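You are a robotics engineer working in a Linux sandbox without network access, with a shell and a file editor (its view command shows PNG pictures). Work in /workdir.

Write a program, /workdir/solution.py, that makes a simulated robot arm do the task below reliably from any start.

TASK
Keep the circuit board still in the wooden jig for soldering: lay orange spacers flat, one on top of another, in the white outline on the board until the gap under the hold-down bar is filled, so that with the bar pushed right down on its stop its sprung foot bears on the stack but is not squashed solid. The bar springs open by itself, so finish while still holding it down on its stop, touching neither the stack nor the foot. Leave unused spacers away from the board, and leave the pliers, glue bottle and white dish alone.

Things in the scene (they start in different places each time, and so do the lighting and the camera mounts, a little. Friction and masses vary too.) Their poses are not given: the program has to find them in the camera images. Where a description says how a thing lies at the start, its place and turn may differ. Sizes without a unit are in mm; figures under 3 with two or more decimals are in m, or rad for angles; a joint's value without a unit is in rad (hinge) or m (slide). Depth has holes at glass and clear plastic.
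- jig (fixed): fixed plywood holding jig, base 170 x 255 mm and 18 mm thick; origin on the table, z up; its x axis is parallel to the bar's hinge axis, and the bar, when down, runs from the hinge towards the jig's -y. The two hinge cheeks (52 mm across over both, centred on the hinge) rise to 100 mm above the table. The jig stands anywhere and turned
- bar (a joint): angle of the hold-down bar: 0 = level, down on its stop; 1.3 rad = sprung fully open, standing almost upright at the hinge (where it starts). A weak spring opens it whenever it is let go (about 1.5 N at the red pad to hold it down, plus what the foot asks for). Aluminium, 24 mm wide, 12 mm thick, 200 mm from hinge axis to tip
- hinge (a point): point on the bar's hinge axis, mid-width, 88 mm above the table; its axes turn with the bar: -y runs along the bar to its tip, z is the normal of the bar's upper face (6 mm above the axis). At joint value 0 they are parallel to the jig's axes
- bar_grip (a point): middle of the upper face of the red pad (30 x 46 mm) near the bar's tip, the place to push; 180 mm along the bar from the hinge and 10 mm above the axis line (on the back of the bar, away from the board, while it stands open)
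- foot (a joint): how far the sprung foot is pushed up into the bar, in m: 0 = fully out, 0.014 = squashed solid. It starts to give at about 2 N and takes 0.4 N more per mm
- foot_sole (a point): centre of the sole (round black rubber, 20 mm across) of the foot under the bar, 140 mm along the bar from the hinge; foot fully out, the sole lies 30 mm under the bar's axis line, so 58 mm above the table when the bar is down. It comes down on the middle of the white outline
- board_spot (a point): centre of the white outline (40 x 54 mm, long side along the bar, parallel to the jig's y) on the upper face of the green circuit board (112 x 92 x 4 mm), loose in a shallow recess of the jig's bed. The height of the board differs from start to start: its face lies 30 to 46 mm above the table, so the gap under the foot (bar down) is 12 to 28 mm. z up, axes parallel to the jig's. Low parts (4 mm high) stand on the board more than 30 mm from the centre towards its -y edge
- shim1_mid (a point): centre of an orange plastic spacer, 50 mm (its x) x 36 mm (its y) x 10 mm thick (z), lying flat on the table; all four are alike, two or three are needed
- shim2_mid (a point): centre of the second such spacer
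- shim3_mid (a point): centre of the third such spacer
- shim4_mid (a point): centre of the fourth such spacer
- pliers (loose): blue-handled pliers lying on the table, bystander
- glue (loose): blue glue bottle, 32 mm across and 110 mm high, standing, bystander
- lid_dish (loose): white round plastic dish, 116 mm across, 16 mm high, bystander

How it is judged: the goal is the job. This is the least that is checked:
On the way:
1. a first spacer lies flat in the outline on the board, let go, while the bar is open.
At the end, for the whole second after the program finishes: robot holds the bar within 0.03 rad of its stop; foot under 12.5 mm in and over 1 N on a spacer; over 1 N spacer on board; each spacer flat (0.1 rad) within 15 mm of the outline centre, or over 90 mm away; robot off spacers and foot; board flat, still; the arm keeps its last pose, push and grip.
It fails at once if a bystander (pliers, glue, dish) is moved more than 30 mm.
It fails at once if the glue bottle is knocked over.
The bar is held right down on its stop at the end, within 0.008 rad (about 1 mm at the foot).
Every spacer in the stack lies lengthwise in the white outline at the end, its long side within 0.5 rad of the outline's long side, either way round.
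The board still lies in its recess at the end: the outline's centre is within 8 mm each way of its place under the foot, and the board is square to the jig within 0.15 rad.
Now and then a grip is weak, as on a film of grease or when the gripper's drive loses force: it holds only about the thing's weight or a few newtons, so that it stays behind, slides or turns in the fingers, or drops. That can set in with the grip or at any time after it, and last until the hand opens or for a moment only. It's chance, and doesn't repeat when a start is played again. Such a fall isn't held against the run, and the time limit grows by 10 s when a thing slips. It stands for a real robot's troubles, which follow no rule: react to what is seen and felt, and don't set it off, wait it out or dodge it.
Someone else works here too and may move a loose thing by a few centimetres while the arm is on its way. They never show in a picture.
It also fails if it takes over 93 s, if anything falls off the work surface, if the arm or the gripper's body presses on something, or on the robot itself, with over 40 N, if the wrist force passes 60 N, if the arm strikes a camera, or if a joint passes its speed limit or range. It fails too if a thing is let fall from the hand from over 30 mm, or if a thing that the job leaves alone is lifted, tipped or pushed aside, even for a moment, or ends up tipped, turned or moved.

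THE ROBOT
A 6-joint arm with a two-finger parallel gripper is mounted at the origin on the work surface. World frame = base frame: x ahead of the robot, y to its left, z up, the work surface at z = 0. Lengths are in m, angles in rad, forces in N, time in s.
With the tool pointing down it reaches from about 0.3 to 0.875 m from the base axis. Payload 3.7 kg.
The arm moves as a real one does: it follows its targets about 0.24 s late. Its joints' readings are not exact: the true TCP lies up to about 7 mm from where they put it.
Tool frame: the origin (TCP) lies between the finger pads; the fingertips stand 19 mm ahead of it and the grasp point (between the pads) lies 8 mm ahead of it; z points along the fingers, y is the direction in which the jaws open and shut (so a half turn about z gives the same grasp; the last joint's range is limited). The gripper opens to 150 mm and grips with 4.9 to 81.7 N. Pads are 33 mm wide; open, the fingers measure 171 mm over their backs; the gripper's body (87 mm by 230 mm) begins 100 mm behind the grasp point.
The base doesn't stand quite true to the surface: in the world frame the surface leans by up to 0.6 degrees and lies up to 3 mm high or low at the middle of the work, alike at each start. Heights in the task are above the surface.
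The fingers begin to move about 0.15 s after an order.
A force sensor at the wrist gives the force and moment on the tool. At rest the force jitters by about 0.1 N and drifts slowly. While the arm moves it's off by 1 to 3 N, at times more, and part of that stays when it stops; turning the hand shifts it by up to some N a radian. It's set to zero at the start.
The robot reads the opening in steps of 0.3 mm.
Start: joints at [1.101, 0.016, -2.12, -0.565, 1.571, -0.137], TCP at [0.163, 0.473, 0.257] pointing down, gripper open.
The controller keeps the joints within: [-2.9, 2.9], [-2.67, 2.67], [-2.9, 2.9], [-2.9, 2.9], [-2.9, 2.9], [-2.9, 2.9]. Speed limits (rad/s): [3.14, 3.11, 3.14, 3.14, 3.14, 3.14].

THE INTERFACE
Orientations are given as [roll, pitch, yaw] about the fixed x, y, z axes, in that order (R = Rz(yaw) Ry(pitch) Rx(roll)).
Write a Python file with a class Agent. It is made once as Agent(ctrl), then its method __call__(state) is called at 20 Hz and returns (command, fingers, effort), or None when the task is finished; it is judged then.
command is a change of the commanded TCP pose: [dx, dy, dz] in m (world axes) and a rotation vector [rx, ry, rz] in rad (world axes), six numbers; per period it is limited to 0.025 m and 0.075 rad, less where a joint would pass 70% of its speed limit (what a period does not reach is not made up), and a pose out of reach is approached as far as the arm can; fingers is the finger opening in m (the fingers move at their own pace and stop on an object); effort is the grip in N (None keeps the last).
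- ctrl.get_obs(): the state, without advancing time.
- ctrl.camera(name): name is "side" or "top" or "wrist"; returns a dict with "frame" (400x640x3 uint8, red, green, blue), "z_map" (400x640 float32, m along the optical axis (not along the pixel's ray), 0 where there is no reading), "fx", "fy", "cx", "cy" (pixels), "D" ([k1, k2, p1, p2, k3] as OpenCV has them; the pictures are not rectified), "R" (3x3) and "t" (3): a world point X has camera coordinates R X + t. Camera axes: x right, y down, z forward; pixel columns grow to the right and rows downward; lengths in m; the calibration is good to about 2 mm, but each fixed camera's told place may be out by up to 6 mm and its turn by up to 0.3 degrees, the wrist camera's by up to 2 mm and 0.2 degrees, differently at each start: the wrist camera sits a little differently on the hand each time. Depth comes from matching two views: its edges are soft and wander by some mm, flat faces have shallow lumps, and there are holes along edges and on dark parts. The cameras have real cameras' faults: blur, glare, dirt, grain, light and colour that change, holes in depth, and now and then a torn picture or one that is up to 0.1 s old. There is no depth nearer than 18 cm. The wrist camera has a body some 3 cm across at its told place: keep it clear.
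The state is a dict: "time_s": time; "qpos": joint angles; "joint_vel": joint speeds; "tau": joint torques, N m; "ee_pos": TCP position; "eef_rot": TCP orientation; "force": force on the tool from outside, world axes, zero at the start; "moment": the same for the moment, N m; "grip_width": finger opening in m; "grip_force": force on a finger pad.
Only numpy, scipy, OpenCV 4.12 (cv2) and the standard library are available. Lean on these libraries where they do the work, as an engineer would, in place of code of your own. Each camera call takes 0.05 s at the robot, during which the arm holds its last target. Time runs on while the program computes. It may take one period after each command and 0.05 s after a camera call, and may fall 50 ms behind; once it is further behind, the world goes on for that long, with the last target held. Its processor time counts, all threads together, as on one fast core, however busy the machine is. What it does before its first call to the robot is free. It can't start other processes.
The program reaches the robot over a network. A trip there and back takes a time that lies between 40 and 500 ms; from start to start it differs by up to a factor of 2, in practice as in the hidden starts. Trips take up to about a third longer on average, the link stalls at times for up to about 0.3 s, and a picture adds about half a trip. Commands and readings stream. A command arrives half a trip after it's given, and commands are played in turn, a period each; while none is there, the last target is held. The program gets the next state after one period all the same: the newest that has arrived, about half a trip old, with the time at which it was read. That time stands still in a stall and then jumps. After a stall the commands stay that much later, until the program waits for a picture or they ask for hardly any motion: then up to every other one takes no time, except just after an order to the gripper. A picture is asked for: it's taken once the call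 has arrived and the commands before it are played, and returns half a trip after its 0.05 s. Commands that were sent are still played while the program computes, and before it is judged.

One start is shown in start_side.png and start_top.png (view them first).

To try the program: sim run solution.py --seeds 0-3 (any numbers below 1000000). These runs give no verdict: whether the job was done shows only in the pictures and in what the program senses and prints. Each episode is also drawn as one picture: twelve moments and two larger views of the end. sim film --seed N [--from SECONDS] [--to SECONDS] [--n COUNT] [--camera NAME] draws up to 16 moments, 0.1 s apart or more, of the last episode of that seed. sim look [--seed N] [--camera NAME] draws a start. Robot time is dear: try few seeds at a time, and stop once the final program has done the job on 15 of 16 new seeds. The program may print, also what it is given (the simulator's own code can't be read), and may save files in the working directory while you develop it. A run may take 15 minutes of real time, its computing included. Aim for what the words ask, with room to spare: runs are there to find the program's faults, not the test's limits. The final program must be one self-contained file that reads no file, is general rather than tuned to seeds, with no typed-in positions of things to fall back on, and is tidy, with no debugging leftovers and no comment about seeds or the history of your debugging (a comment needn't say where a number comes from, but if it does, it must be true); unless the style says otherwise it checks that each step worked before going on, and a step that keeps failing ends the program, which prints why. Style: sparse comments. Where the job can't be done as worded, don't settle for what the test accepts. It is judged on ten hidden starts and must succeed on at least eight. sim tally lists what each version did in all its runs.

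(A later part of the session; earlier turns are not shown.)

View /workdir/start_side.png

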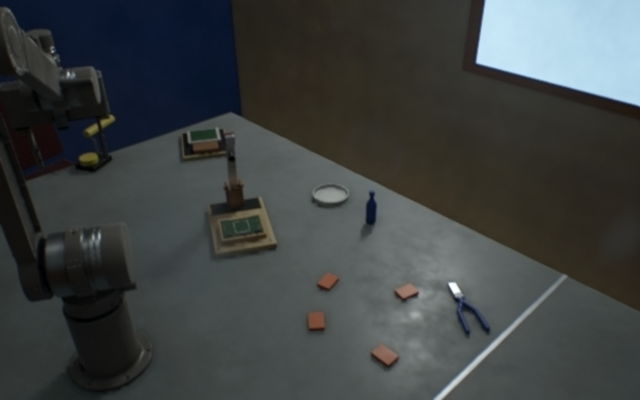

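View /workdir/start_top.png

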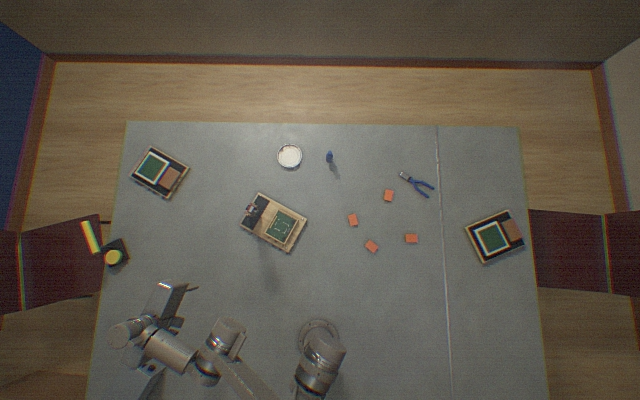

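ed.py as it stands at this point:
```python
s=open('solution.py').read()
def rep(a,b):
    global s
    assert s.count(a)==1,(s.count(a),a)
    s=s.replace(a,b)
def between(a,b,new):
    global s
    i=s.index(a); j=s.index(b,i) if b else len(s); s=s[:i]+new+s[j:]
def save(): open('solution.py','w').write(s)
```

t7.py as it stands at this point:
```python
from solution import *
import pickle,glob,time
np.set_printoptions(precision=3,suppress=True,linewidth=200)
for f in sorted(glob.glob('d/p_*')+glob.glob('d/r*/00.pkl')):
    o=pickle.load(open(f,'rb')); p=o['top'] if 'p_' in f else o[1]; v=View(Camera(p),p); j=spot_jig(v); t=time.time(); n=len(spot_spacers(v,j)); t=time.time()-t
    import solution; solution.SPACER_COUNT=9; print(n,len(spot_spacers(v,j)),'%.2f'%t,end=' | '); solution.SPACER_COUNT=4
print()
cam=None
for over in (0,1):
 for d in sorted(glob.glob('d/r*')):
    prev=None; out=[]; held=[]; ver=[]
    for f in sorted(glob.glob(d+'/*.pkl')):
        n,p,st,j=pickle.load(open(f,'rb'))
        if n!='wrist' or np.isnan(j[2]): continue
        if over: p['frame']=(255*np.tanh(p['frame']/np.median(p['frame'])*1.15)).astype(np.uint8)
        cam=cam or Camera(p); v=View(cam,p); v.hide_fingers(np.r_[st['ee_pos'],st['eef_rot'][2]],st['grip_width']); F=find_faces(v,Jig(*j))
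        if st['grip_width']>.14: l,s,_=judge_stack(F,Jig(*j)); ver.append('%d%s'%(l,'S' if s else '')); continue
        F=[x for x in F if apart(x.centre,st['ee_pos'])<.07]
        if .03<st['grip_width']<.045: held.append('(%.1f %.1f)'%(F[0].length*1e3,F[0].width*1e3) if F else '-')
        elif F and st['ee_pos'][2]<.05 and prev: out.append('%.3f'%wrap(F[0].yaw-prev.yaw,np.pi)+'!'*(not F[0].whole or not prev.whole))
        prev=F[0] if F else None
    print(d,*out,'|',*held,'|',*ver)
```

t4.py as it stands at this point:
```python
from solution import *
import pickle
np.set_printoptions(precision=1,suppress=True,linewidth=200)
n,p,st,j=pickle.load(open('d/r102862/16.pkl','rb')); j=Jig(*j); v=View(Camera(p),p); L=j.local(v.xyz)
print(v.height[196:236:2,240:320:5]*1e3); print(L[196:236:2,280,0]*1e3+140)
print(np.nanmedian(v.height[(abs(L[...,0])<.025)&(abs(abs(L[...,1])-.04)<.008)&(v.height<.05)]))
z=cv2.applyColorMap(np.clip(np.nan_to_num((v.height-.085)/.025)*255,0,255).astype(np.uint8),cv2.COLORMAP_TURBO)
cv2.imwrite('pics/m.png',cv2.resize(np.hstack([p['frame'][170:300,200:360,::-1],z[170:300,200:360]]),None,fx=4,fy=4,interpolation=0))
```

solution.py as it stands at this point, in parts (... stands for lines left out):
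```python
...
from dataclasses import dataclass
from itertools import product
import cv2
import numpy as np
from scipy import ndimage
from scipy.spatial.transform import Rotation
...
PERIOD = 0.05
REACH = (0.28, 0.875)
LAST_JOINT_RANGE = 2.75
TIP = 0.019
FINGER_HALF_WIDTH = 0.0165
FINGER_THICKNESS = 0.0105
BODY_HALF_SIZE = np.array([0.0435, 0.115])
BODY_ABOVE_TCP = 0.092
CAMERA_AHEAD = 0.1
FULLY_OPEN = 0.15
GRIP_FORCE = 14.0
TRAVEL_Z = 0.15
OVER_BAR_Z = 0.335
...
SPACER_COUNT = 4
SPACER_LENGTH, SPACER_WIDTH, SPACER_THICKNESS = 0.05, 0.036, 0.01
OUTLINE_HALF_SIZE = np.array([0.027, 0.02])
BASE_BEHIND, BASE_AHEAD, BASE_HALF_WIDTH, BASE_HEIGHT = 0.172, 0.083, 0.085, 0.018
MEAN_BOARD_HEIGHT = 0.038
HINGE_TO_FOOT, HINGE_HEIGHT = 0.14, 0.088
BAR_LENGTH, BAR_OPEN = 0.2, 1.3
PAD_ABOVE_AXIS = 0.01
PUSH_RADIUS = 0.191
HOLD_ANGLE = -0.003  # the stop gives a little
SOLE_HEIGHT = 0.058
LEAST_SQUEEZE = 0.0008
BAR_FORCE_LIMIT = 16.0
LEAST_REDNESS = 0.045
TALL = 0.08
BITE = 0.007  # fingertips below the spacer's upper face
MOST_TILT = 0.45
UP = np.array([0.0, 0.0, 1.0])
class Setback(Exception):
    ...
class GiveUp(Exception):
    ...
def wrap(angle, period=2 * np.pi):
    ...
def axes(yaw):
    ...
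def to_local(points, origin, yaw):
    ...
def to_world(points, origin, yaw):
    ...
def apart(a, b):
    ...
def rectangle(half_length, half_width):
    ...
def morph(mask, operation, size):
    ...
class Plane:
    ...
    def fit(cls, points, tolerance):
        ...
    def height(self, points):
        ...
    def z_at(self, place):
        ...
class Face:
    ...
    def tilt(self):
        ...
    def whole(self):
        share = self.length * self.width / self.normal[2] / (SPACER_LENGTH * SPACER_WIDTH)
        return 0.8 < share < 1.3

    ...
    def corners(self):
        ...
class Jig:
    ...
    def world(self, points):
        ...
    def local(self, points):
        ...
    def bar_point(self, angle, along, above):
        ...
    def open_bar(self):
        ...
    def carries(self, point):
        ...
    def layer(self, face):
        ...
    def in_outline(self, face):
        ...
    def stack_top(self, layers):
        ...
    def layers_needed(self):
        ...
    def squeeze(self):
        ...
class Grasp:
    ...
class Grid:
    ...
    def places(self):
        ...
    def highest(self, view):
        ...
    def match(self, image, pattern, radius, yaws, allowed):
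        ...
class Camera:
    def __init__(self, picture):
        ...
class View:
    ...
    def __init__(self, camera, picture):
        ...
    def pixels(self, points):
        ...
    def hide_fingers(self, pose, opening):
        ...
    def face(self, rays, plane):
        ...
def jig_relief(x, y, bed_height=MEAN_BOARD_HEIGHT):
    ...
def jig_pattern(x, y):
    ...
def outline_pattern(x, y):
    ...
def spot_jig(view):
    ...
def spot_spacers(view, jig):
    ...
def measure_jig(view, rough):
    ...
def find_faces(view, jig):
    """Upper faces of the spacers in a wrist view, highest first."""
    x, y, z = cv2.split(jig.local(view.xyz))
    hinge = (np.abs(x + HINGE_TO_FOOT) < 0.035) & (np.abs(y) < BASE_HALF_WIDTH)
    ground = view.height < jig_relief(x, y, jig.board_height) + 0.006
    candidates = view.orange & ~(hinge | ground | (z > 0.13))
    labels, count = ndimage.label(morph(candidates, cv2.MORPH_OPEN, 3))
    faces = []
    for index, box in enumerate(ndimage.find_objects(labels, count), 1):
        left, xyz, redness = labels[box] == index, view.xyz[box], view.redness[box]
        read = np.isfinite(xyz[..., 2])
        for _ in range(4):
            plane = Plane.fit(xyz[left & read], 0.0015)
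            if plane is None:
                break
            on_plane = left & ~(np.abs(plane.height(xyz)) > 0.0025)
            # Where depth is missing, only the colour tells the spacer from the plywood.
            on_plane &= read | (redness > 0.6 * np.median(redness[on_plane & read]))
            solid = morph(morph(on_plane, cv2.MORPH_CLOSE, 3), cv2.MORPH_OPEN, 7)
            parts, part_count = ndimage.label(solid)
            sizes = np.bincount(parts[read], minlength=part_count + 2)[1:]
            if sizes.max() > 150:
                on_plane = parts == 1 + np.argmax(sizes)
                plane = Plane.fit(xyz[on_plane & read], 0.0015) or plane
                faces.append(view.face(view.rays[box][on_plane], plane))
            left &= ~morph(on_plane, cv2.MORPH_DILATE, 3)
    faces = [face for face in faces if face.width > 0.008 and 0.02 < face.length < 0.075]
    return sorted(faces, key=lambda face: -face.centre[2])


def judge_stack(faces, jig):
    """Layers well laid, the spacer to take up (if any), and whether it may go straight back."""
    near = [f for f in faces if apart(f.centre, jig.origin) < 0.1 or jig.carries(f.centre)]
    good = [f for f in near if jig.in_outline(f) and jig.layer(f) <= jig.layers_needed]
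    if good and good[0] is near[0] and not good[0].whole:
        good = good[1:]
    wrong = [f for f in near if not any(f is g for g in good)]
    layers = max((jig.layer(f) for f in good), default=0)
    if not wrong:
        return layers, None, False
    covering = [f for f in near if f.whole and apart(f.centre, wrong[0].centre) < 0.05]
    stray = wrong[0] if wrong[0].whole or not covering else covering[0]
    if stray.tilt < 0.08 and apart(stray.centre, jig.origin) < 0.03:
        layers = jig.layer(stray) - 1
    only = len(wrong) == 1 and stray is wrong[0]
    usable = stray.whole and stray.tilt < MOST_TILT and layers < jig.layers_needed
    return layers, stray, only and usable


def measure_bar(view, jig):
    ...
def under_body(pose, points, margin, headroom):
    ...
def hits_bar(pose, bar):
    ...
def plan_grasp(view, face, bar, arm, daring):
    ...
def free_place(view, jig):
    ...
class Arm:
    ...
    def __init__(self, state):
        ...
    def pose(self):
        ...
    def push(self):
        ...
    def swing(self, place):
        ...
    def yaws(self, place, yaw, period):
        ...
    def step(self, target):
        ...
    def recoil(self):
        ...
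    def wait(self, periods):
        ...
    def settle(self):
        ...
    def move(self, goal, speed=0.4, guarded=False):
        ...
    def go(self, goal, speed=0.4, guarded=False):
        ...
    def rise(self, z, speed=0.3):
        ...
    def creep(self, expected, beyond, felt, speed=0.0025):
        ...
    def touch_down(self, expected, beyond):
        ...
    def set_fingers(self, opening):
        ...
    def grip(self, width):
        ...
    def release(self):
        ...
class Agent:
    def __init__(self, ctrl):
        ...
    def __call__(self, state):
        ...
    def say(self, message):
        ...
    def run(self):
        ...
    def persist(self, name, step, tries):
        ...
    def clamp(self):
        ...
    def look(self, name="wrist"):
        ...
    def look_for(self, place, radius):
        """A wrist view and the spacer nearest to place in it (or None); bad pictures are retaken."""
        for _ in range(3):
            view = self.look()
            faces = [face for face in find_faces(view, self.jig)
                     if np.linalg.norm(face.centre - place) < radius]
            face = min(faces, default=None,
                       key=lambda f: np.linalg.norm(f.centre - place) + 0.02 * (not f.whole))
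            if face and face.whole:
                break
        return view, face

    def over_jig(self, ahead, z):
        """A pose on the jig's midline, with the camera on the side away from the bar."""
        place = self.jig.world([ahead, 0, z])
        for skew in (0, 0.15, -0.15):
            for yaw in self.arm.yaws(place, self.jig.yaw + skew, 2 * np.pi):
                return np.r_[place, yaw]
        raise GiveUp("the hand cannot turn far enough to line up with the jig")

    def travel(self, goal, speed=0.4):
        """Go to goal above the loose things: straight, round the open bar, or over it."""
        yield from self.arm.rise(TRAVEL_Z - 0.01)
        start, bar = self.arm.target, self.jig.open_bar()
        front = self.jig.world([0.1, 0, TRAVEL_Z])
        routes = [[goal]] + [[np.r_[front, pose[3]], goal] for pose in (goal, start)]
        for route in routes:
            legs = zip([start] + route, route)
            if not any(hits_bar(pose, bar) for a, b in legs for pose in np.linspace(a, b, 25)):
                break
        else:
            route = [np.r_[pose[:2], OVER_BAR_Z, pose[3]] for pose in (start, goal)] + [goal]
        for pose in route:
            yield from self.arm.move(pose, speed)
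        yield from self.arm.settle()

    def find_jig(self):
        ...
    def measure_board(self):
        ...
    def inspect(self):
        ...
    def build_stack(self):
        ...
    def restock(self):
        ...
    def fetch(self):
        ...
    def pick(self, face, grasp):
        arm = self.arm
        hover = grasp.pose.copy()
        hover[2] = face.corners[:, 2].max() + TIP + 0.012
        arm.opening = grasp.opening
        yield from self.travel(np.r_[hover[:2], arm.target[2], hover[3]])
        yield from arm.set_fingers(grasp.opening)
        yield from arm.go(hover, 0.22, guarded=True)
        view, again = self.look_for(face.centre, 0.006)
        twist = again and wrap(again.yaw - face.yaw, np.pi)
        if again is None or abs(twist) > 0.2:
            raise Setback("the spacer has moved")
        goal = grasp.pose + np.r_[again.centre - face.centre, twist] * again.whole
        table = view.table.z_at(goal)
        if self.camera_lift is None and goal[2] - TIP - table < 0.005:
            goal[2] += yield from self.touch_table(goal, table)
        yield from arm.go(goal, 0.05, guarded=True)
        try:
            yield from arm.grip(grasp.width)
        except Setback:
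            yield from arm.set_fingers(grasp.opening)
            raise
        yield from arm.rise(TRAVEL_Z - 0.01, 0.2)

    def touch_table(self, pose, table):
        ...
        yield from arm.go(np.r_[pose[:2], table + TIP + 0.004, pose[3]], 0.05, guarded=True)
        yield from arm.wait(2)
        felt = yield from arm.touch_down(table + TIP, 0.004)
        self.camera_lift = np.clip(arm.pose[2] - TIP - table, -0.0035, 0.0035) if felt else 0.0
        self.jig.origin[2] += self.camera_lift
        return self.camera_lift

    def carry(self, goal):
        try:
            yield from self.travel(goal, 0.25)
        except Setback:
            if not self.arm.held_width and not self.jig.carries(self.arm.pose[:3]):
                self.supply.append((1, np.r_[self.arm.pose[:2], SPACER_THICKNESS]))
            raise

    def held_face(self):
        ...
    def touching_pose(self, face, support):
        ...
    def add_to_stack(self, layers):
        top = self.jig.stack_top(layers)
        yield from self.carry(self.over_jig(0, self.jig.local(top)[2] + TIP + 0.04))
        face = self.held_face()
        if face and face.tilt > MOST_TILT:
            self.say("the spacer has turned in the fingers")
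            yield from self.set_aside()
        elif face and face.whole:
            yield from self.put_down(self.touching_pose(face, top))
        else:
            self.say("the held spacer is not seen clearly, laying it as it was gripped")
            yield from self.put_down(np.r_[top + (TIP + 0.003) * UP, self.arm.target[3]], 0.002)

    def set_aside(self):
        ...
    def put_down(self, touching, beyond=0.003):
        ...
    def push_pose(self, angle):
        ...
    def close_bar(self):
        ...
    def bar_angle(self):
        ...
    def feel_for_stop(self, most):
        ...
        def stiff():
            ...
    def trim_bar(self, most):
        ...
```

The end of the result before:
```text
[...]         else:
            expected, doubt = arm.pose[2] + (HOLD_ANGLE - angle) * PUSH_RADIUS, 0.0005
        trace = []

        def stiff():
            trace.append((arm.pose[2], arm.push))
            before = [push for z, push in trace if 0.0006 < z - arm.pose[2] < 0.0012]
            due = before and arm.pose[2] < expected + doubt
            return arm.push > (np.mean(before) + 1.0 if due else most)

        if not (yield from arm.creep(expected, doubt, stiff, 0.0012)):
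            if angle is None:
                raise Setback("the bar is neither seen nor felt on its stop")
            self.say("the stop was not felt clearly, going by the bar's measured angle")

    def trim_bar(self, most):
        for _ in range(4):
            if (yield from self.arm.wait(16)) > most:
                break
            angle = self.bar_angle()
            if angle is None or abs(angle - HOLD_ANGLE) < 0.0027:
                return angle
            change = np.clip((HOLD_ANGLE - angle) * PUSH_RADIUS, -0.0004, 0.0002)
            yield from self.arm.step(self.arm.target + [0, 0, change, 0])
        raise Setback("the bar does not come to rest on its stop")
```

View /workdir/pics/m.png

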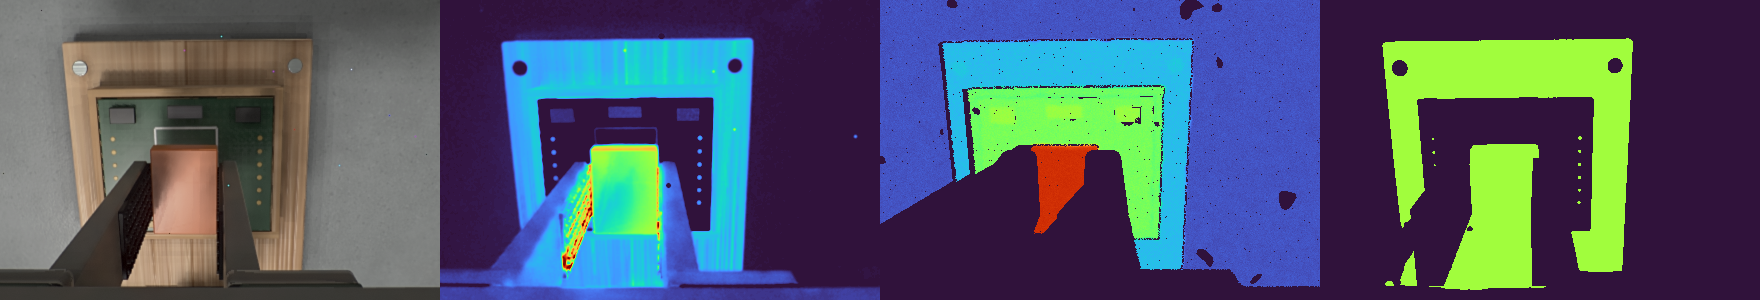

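```bash
cd /workdir; python3 - <<'E'
from ed import *
rep("""                on_plane = parts == 1 + np.argmax(sizes)
""","""                largest = parts == 1 + np.argmax(sizes)
                extent, = ndimage.find_objects((largest & read).astype(int))
                on_plane = np.zeros_like(largest)
                on_plane[extent] = largest[extent]
""")
rep("return 0.8 < share < 1.3","return 0.78 < share < 1.25 and self.length < SPACER_LENGTH + 0.007")
rep("""    if good and good[0] is near[0] and not good[0].whole:
        good = good[1:]
""","")
rep("A wrist view and the spacer nearest to place in it (or None); bad pictures are retaken.","A wrist view and the spacer nearest to place (or None); bad pictures are retaken.")
rep("""            yield from self.arm.move(pose, speed)
        yield from self.arm.settle()
""","""            yield from self.arm.move(pose, speed)
        if stop:
            yield from self.arm.settle()
""")
rep("def travel(self, goal, speed=0.4):","def travel(self, goal, speed=0.4, stop=True):")
rep("def carry(self, goal):","def carry(self, goal, stop=True):")
rep("self.travel(goal, 0.25)","self.travel(goal, 0.25, stop)")
rep("""        top = self.jig.stack_top(layers)
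""","""        top = self.jig.stack_top(layers)
        yield from self.carry(self.over_jig(0.07, TRAVEL_Z - 0.005), stop=False)
""")
rep("""        twist = again and wrap(again.yaw - face.yaw, np.pi)
        if again is None or abs(twist) > 0.2:
""","""        twist = wrap(again.yaw - face.yaw, np.pi) if again else np.inf
        if abs(twist) > 0.2:
""")
save()
E
sed -i 's/for over in (0,1)/for over in (0,)/' t7.py; python3 t7.py | tail -14; sim run solution.py --seeds 100-105
```

```text
d/r002249 0.006 0.036 -0.027 | (51.2 32.4) (52.0 32.6) (51.0 33.5) | 0 1 2 3
d/r006665 -0.010 0.001 | (51.6 33.7) (51.3 34.1) (51.7 33.9) (51.7 34.4) | 0 0S 0S 1 1S 1S 2
d/r019082 -0.017 0.026 | (50.6 33.5) (51.5 33.0) | 0 1 2
d/r030125 -0.040 -0.014 | (50.1 33.7) (52.6 31.7) | 0 1 1S 1S 1S 1S 1S 1S 1S 1S 1S 1S 1S 1S 1S
d/r102862 0.003 0.000 -0.001 | (51.9 33.6) (50.7 34.5) (50.5 33.8) | 0 1 2 3
d/r193132 -0.016 -0.016 -0.010 | (49.2 33.5) (50.6 32.9) (51.2 33.6) | 0 1 2 3
d/r222588 -0.033 0.000 0.001 -0.023 -0.006 | (50.0 33.5) (51.7 33.4) (50.9 33.5) | 0 1 2 3
d/r451091 -0.004 -0.002 -0.038 | (52.1 33.7) (53.0 34.6) (51.3 33.6) | 0 1 1 2
d/r503483 -0.002 0.005 | (50.0 33.7) (49.2 33.8) | 0 1 2
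d/r584443 -0.032 0.011 | (52.0 33.2) (50.9 33.1) | 0 1 2
d/r587585 0.003 -0.049 | (51.1 33.8) (51.1 32.9) | 0 1 2
d/r728612 -0.004 0.028 | (50.5 33.7) (51.0 33.7) (51.3 33.8) (52.1 35.7) (51.8 35.8) (51.7 33.1) | 0 1 2
d/r736820 0.004 0.006 -0.007 -0.022 | (50.7 33.6) - (45.8 34.9) (50.2 34.2) (51.7 34.0) (51.4 34.1) | 0 0S 0S 0 1 2 3
d/r929143 0.011 -0.015 0.028 | (50.5 33.5) (51.5 32.6) (51.2 33.2) | 0 1 2 3
seed 100: ran (50.0 s, 0.36 s of it while the program computed)
  peaks (forces smoothed over 0.04 s; joint_speed as a share of its limit): {'wrist_N': 12.37, 'joint_speed': 0.39}
  printed:
      3.8 s  board 42.4 mm high: 2 spacers will push the foot in by 4.4 mm
      5.1 s  0 in the outline, fetching another
     22.5 s  1 in the outline, fetching another
     37.7 s  2 in the outline, the gap is filled
     48.3 s  holding the bar on its stop: -0.0042 rad, 5.9 N
seed 101: ran (50.92 s, 0.31 s of it while the program computed)
  peaks (forces smoothed over 0.04 s; joint_speed as a share of its limit): {'wrist_N': 12.53, 'joint_speed': 0.53}
  printed:
      4.2 s  board 43.8 mm high: 2 spacers will push the foot in by 5.8 mm
      5.3 s  0 in the outline, fetching another
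     22.9 s  1 in the outline, fetching another
     39.0 s  2 in the outline, the gap is filled
     49.2 s  holding the bar on its stop: -0.0041 rad, 6.1 N
seed 102: ran (46.96 s, 0.29 s of it while the program computed)
  peaks (forces smoothed over 0.04 s; joint_speed as a share of its limit): {'wrist_N': 20.34, 'joint_speed': 0.38}; upsets: ['shim1 was moved 26 mm at 2.8 s']
  printed:
      3.9 s  board 44.1 mm high: 2 spacers will push the foot in by 6.1 mm
      5.0 s  0 in the outline, fetching another
     20.9 s  1 in the outline, fetching another
     34.9 s  2 in the outline, the gap is filled
     45.3 s  holding the bar on its stop: -0.0046 rad, 6.0 N
seed 103: ran (63.3 s, 0.32 s of it while the program computed)
  peaks (forces smoothed over 0.04 s; joint_speed as a share of its limit): {'wrist_N': 15.45, 'joint_speed': 0.36}; upsets: ['shim1 was moved 18 mm at 6.8 s']
  printed:
      4.8 s  board 34.7 mm high: 3 spacers will push the foot in by 6.7 mm
      5.8 s  0 in the outline, fetching another
     22.2 s  1 in the outline, fetching another
     36.5 s  2 in the outline, fetching another
     51.6 s  3 in the outline, the gap is filled
     61.6 s  holding the bar on its stop: -0.0029 rad, 6.9 N
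seed 104: ran (48.86 s, 0.25 s of it while the program computed)
  peaks (forces smoothed over 0.04 s; joint_speed as a share of its limit): {'wrist_N': 10.97, 'joint_speed': 0.41}
  printed:
      4.2 s  board 41.7 mm high: 2 spacers will push the foot in by 3.7 mm
      5.3 s  0 in the outline, fetching another
     21.9 s  1 in the outline, fetching another
     37.2 s  2 in the outline, the gap is filled
     47.2 s  holding the bar on its stop: -0.0025 rad, 5.1 N
seed 105: ran (52.16 s, 0.3 s of it while the program computed)
  peaks (forces smoothed over 0.04 s; joint_speed as a share of its limit): {'wrist_N': 10.74, 'joint_speed': 0.35}; upsets: ['shim1 was moved 29 mm at 7.0 s']
  printed:
      4.3 s  board 44.1 mm high: 2 spacers will push the foot in by 6.1 mm
      5.4 s  0 in the outline, fetching another
     22.2 s  no touch felt, but the spacer is down by its measured height
     24.4 s  1 in the outline, fetching another
     40.3 s  2 in the outline, the gap is filled
     50.5 s  holding the bar on its stop: -0.0029 rad, 5.9 N
seed 100 drawn, picture: /workdir/pics/film_36_100.png
seed 101 drawn, picture: /workdir/pics/film_36_101.png
seed 102 drawn, picture: /workdir/pics/film_36_102.png
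seed 103 drawn, picture: /workdir/pics/film_36_103.png
seed 104 drawn, picture: /workdir/pics/film_36_104.png
seed 105 drawn, picture: /workdir/pics/film_36_105.png
6 run
```

```bash
cd /workdir; sim run solution.py --seeds 106-110; cat > ends.py <<'E'
import sys,glob,cv2,numpy as np,os
T=[]
for s in range(int(sys.argv[1]),int(sys.argv[2])+1):
    im=cv2.imread(max(glob.glob(f'pics/film_*_{s}.png'),key=os.path.getmtime))
    t=np.hstack([im[800:1080,120:420],cv2.resize(im[790:1014,740:1060],(400,280))]); cv2.putText(t,str(s),(5,22),0,.7,(0,255,255),2); T.append(t)
while len(T)%2:T.append(T[0]*0)
cv2.imwrite('pics/m.png',np.vstack([np.hstack(T[i:i+2]) for i in range(0,len(T),2)]))
E
python3 ends.py 100 110
```

View /workdir/pics/m.png

```text
seed 106: ran (71.03 s, 0.31 s of it while the program computed)
  peaks (forces smoothed over 0.04 s; joint_speed as a share of its limit): {'wrist_N': 11.54, 'joint_speed': 0.41}
  printed:
      4.3 s  board 35.3 mm high: 3 spacers will push the foot in by 7.3 mm
      5.5 s  0 in the outline, fetching another
     21.9 s  1 in the outline, fetching another
     37.5 s  2 in the outline, fetching another
     44.7 s  fetching a spacer: the spacer slipped out of the fingers
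     59.1 s  3 in the outline, the gap is filled
     69.4 s  holding the bar on its stop: -0.0026 rad, 6.9 N
seed 107: ran (66.65 s, 0.31 s of it while the program computed)
  peaks (forces smoothed over 0.04 s; joint_speed as a share of its limit): {'wrist_N': 11.5, 'joint_speed': 0.43}
  printed:
      4.3 s  board 36.5 mm high: 3 spacers will push the foot in by 8.5 mm
      5.4 s  0 in the outline, fetching another
     20.4 s  no touch felt, but the spacer is down by its measured height
     22.6 s  1 in the outline, fetching another
     37.9 s  2 in the outline, fetching another
     54.2 s  3 in the outline, the gap is filled
     64.9 s  holding the bar on its stop: -0.0044 rad, 7.1 N
seed 108: ran (68.27 s, 0.32 s of it while the program computed)
  peaks (forces smoothed over 0.04 s; joint_speed as a share of its limit): {'wrist_N': 11.17, 'joint_speed': 0.38}; upsets: ['shim1 was moved 27 mm at 6.7 s']
  printed:
      4.2 s  board 37.3 mm high: 3 spacers will push the foot in by 9.3 mm
      5.5 s  0 in the outline, fetching another
     23.3 s  1 in the outline, fetching another
     39.3 s  2 in the outline, fetching another
     56.1 s  3 in the outline, the gap is filled
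     66.6 s  holding the bar on its stop: -0.0046 rad, 6.9 N
seed 109: ran (68.05 s, 0.32 s of it while the program computed)
  peaks (forces smoothed over 0.04 s; joint_speed as a share of its limit): {'wrist_N': 9.12, 'joint_speed': 0.45}
  printed:
      4.7 s  board 32.3 mm high: 3 spacers will push the foot in by 4.3 mm
      5.9 s  0 in the outline, fetching another
     23.4 s  1 in the outline, fetching another
     25.0 s  fetching a spacer: this spacer is awkward to get at, trying another
     40.1 s  2 in the outline, fetching another
     55.9 s  3 in the outline, the gap is filled
     66.3 s  holding the bar on its stop: -0.0036 rad, 5.4 N
seed 110: ran (66.88 s, 0.3 s of it while the program computed)
  peaks (forces smoothed over 0.04 s; joint_speed as a share of its limit): {'wrist_N': 9.6, 'joint_speed': 0.54}
  printed:
      4.7 s  board 31.0 mm high: 3 spacers will push the foot in by 3.0 mm
      5.8 s  0 in the outline, fetching another
     23.4 s  1 in the outline, fetching another
     39.0 s  2 in the outline, fetching another
     54.8 s  3 in the outline, the gap is filled
     65.2 s  holding the bar on its stop: -0.0044 rad, 5.5 N
seed 106 drawn, picture: /workdir/pics/film_41_106.png
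seed 107 drawn, picture: /workdir/pics/film_41_107.png
seed 108 drawn, picture: /workdir/pics/film_41_108.png
seed 109 drawn, picture: /workdir/pics/film_41_109.png
seed 110 drawn, picture: /workdir/pics/film_41_110.png
5 run
```

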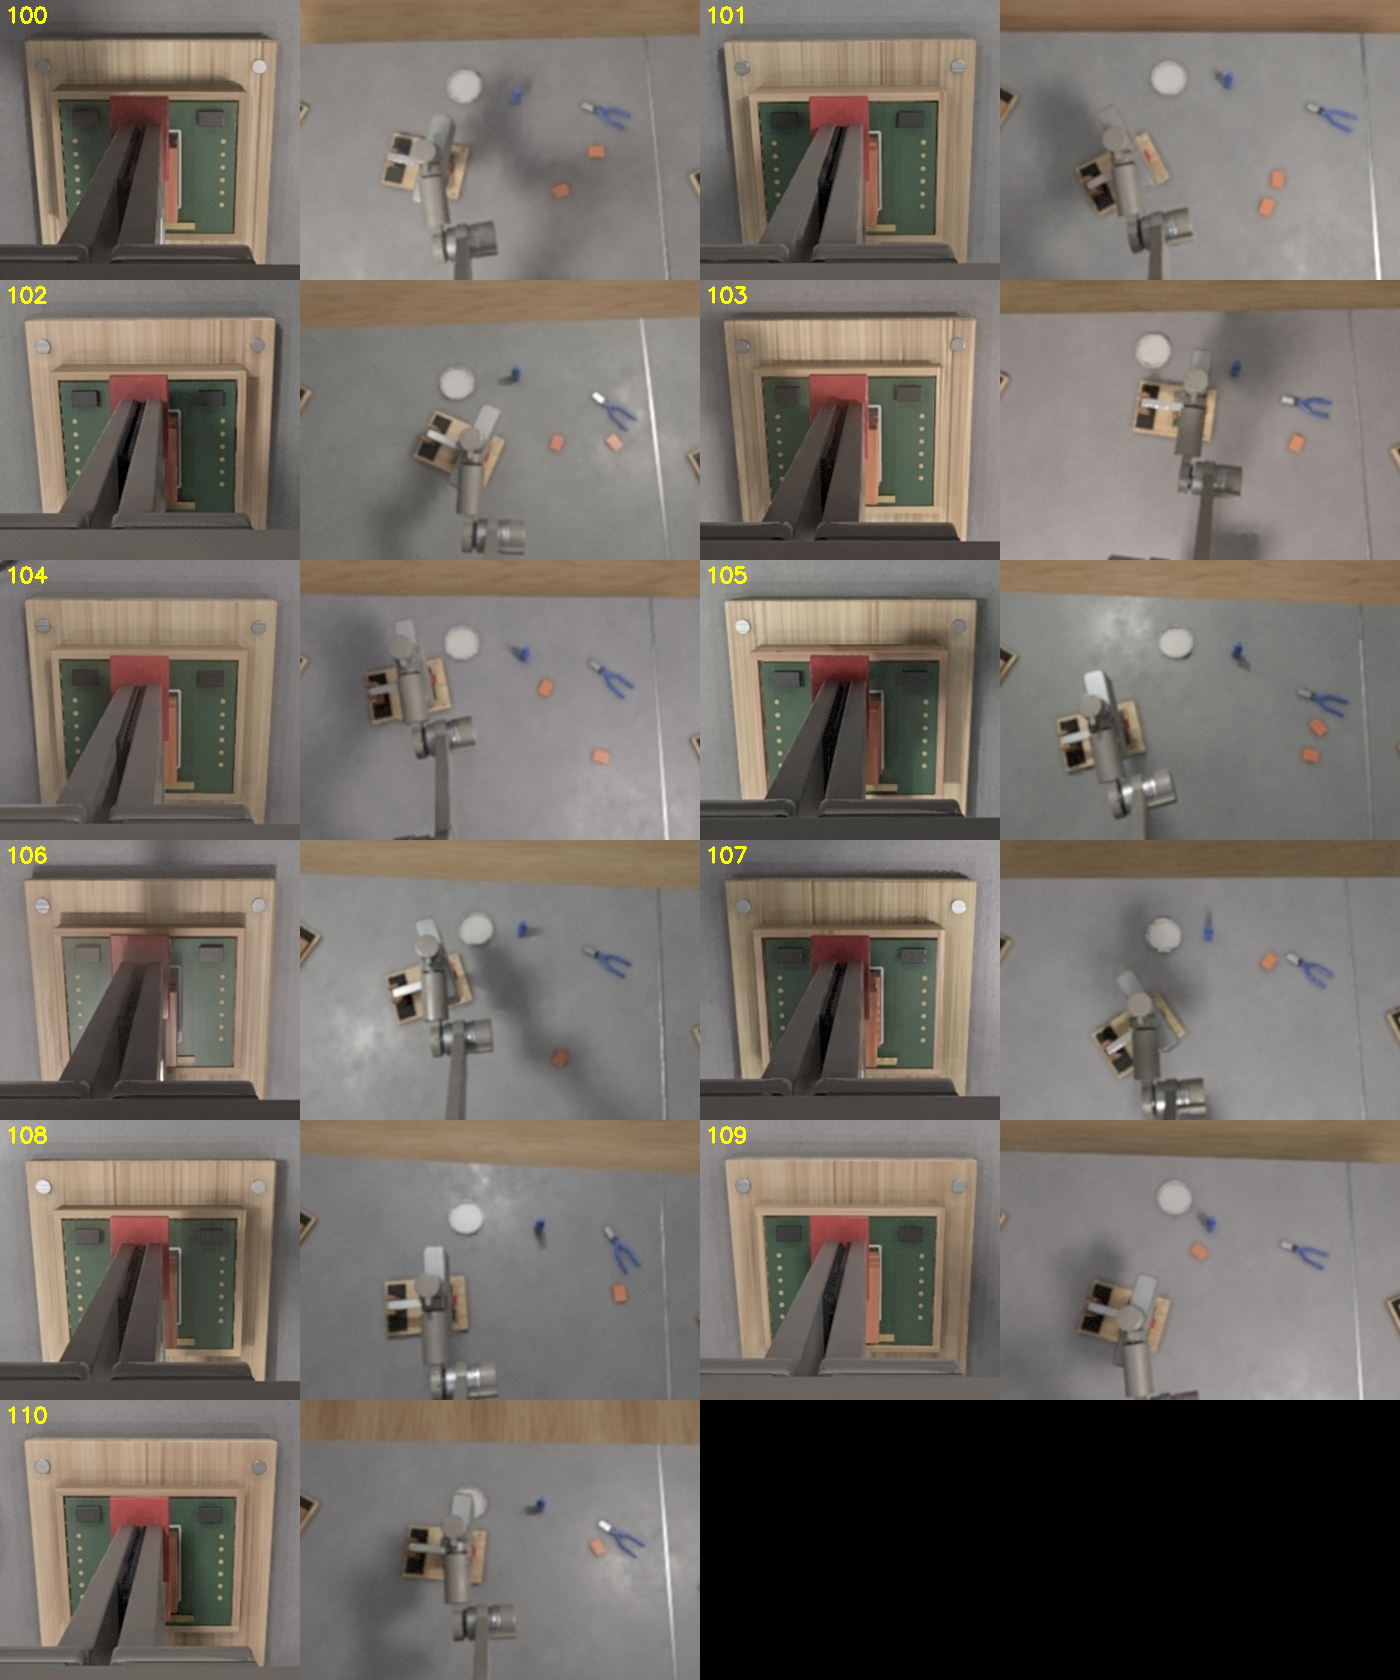

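```bash
cd /workdir; sim run solution.py --seeds 111-115; python3 ends.py 111 115; sim film --seed 107 --from 17.5 --to 22.5 --n 8 --camera wrist; sim tally | tail -20
```

View /workdir/pics/m.png

```text
seed 111: ran (51.66 s, 0.33 s of it while the program computed)
  peaks (forces smoothed over 0.04 s; joint_speed as a share of its limit): {'wrist_N': 18.48, 'joint_speed': 0.44}
  printed:
      4.2 s  board 42.8 mm high: 2 spacers will push the foot in by 4.8 mm
      5.4 s  0 in the outline, fetching another
      7.1 s  fetching a spacer: this spacer is awkward to get at, trying another
     23.7 s  1 in the outline, fetching another
     39.8 s  2 in the outline, the gap is filled
     50.0 s  holding the bar on its stop: -0.0027 rad, 7.0 N
seed 112: ran (52.03 s, 0.31 s of it while the program computed)
  peaks (forces smoothed over 0.04 s; joint_speed as a share of its limit): {'wrist_N': 13.69, 'joint_speed': 0.46}
  printed:
      3.8 s  board 43.2 mm high: 2 spacers will push the foot in by 5.2 mm
      4.8 s  0 in the outline, fetching another
     23.3 s  1 in the outline, fetching another
     39.9 s  2 in the outline, the gap is filled
     50.3 s  holding the bar on its stop: -0.0044 rad, 6.2 N
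seed 113: ran (65.42 s, 0.28 s of it while the program computed)
  peaks (forces smoothed over 0.04 s; joint_speed as a share of its limit): {'wrist_N': 11.77, 'joint_speed': 0.44}
  printed:
      4.5 s  board 38.0 mm high: 3 spacers will push the foot in by 10.0 mm
      5.6 s  0 in the outline, fetching another
     22.6 s  1 in the outline, fetching another
     37.8 s  2 in the outline, fetching another
     53.5 s  3 in the outline, the gap is filled
     63.7 s  holding the bar on its stop: -0.0018 rad, 6.8 N
seed 114: ran (73.95 s, 0.31 s of it while the program computed)
  peaks (forces smoothed over 0.04 s; joint_speed as a share of its limit): {'wrist_N': 24.08, 'joint_speed': 0.53}
  printed:
      4.0 s  board 37.0 mm high: 3 spacers will push the foot in by 9.0 mm
      5.2 s  0 in the outline, fetching another
     21.9 s  1 in the outline, fetching another
     29.7 s  fetching a spacer: the spacer slipped out of the fingers
     44.1 s  no touch felt, but the spacer is down by its measured height
     46.2 s  2 in the outline, fetching another
     62.1 s  3 in the outline, the gap is filled
     72.3 s  holding the bar on its stop: -0.0031 rad, 8.2 N
seed 115: ran (48.01 s, 0.25 s of it while the program computed)
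  peaks (forces smoothed over 0.04 s; joint_speed as a share of its limit): {'wrist_N': 22.77, 'joint_speed': 0.44}
  printed:
      4.3 s  board 40.0 mm high: 2 spacers will push the foot in by 2.0 mm
      5.4 s  0 in the outline, fetching another
     20.9 s  1 in the outline, fetching another
     36.4 s  2 in the outline, the gap is filled
     46.3 s  holding the bar on its stop: -0.0020 rad, 4.9 N
seed 111 drawn, picture: /workdir/pics/film_46_111.png
seed 112 drawn, picture: /workdir/pics/film_46_112.png
seed 113 drawn, picture: /workdir/pics/film_46_113.png
seed 114 drawn, picture: /workdir/pics/film_46_114.png
seed 115 drawn, picture: /workdir/pics/film_46_115.png
5 run
picture: /workdir/pics/part_0_107.png
version 1, probe.py: 1 runs, on seeds 1; peak wrist force 1 N, highest fall 0 mm, largest shift of a thing to be left alone 0 mm
version 2, probe2.py: 8 runs, on seeds 7-14; peak wrist force 0 N, highest fall 0 mm, largest shift of a thing to be left alone 0 mm
version 3, probe3.py: 1 runs, on seeds 8; peak wrist force 1 N, highest fall 0 mm, largest shift of a thing to be left alone 0 mm
version 4, probe3.py: 1 runs, on seeds 8; peak wrist force 60 N, highest fall 0 mm, largest shift of a thing to be left alone 0 mm
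version 5, dbg.py: 1 runs, on seeds 8; peak wrist force 14 N, highest fall 0 mm, largest shift of a thing to be left alone 0 mm
version 6, dbg.py: 4 runs, on seeds 0-3; peak wrist force 11 N, highest fall 0 mm, largest shift of a thing to be left alone 0 mm
version 7, dbg.py: 4 runs, on seeds 1,3-5; peak wrist force 9 N, highest fall 0 mm, largest shift of a thing to be left alone 0 mm
version 8, dbg2.py: 4 runs, on seeds 0-1,4,7; peak wrist force 17 N, highest fall 4 mm, largest shift of a thing to be left alone 0 mm
version 9, dbg.py: 6 runs, on seeds 9-14; peak wrist force 13 N, highest fall 0 mm, largest shift of a thing to be left alone 0 mm
version 10, solution.py as it stands: 16 runs, on seeds 100-115; peak wrist force 24 N, highest fall 0 mm, largest shift of a thing to be left alone 0 mm
```

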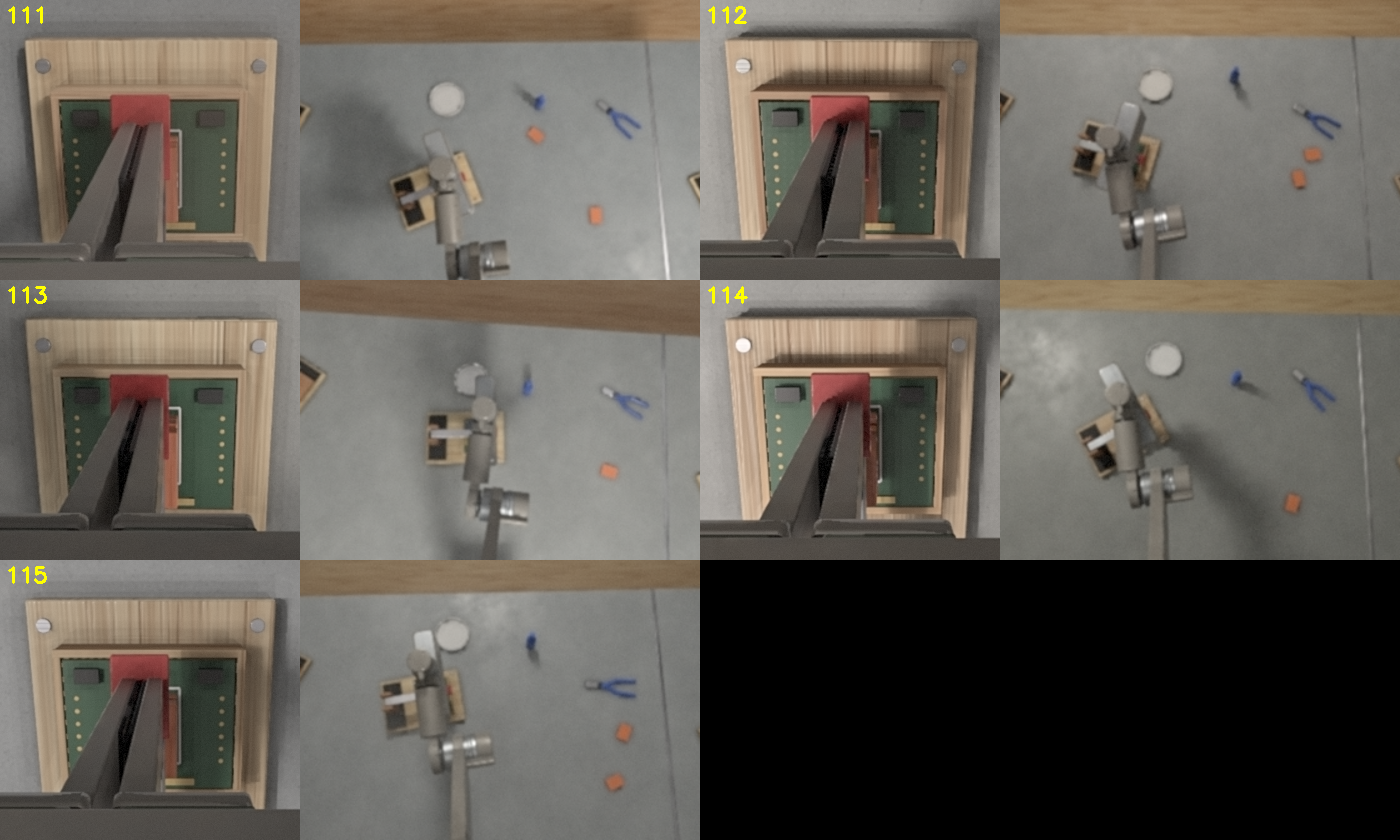

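View /workdir/pics/part_0_107.png

```bash
cd /workdir; mkdir -p dev; mv probe*.py t[0-9].py base.py v.py tail.py inj.py dbg* ed.py ends.py knee.py sheet.py d dev/; ls; grep -nE '#|seed|pickle|open\(|^import|^from' solution.py; wc -l solution.py; sim tally | tail -1
```

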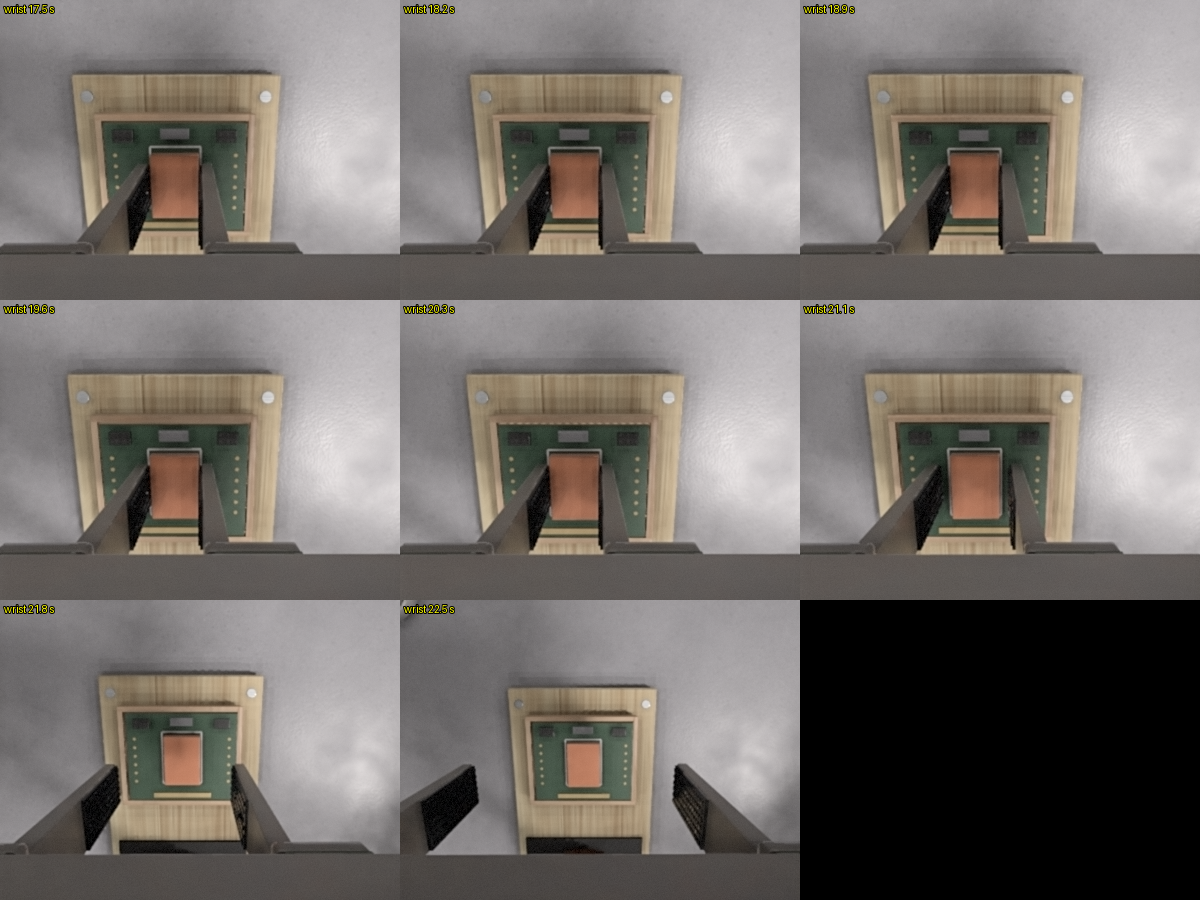

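```text
dev
pics
solution.py
start_side.png
start_top.png
6:from dataclasses import dataclass
7:from itertools import product
9:import cv2
10:import numpy as np
11:from scipy import ndimage
12:from scipy.spatial.transform import Rotation
16:# Robot
31:# Spacers and jig
41:HOLD_ANGLE = -0.003  # the stop gives a little
48:BITE = 0.007  # fingertips below the spacer's upper face
327:    # Correlation is undefined on perfectly flat ground, so roughen it.
391:            # Where depth is missing, only the colour tells the spacer from the plywood.
555:                # The controller has dropped part of a command: ask for the rest again.
563:        # Close to the base the joints reach their speed limits sooner.
591:            # The arm is stiff: the command must never get far ahead of the reading.
634:        self.supply = []  # (times passed over, rough place) of each spacer on the table
965 solution.py
version 10, solution.py as it stands: 16 runs, on seeds 100-115; peak wrist force 24 N, highest fall 0 mm, largest shift of a thing to be left alone 0 mm
```

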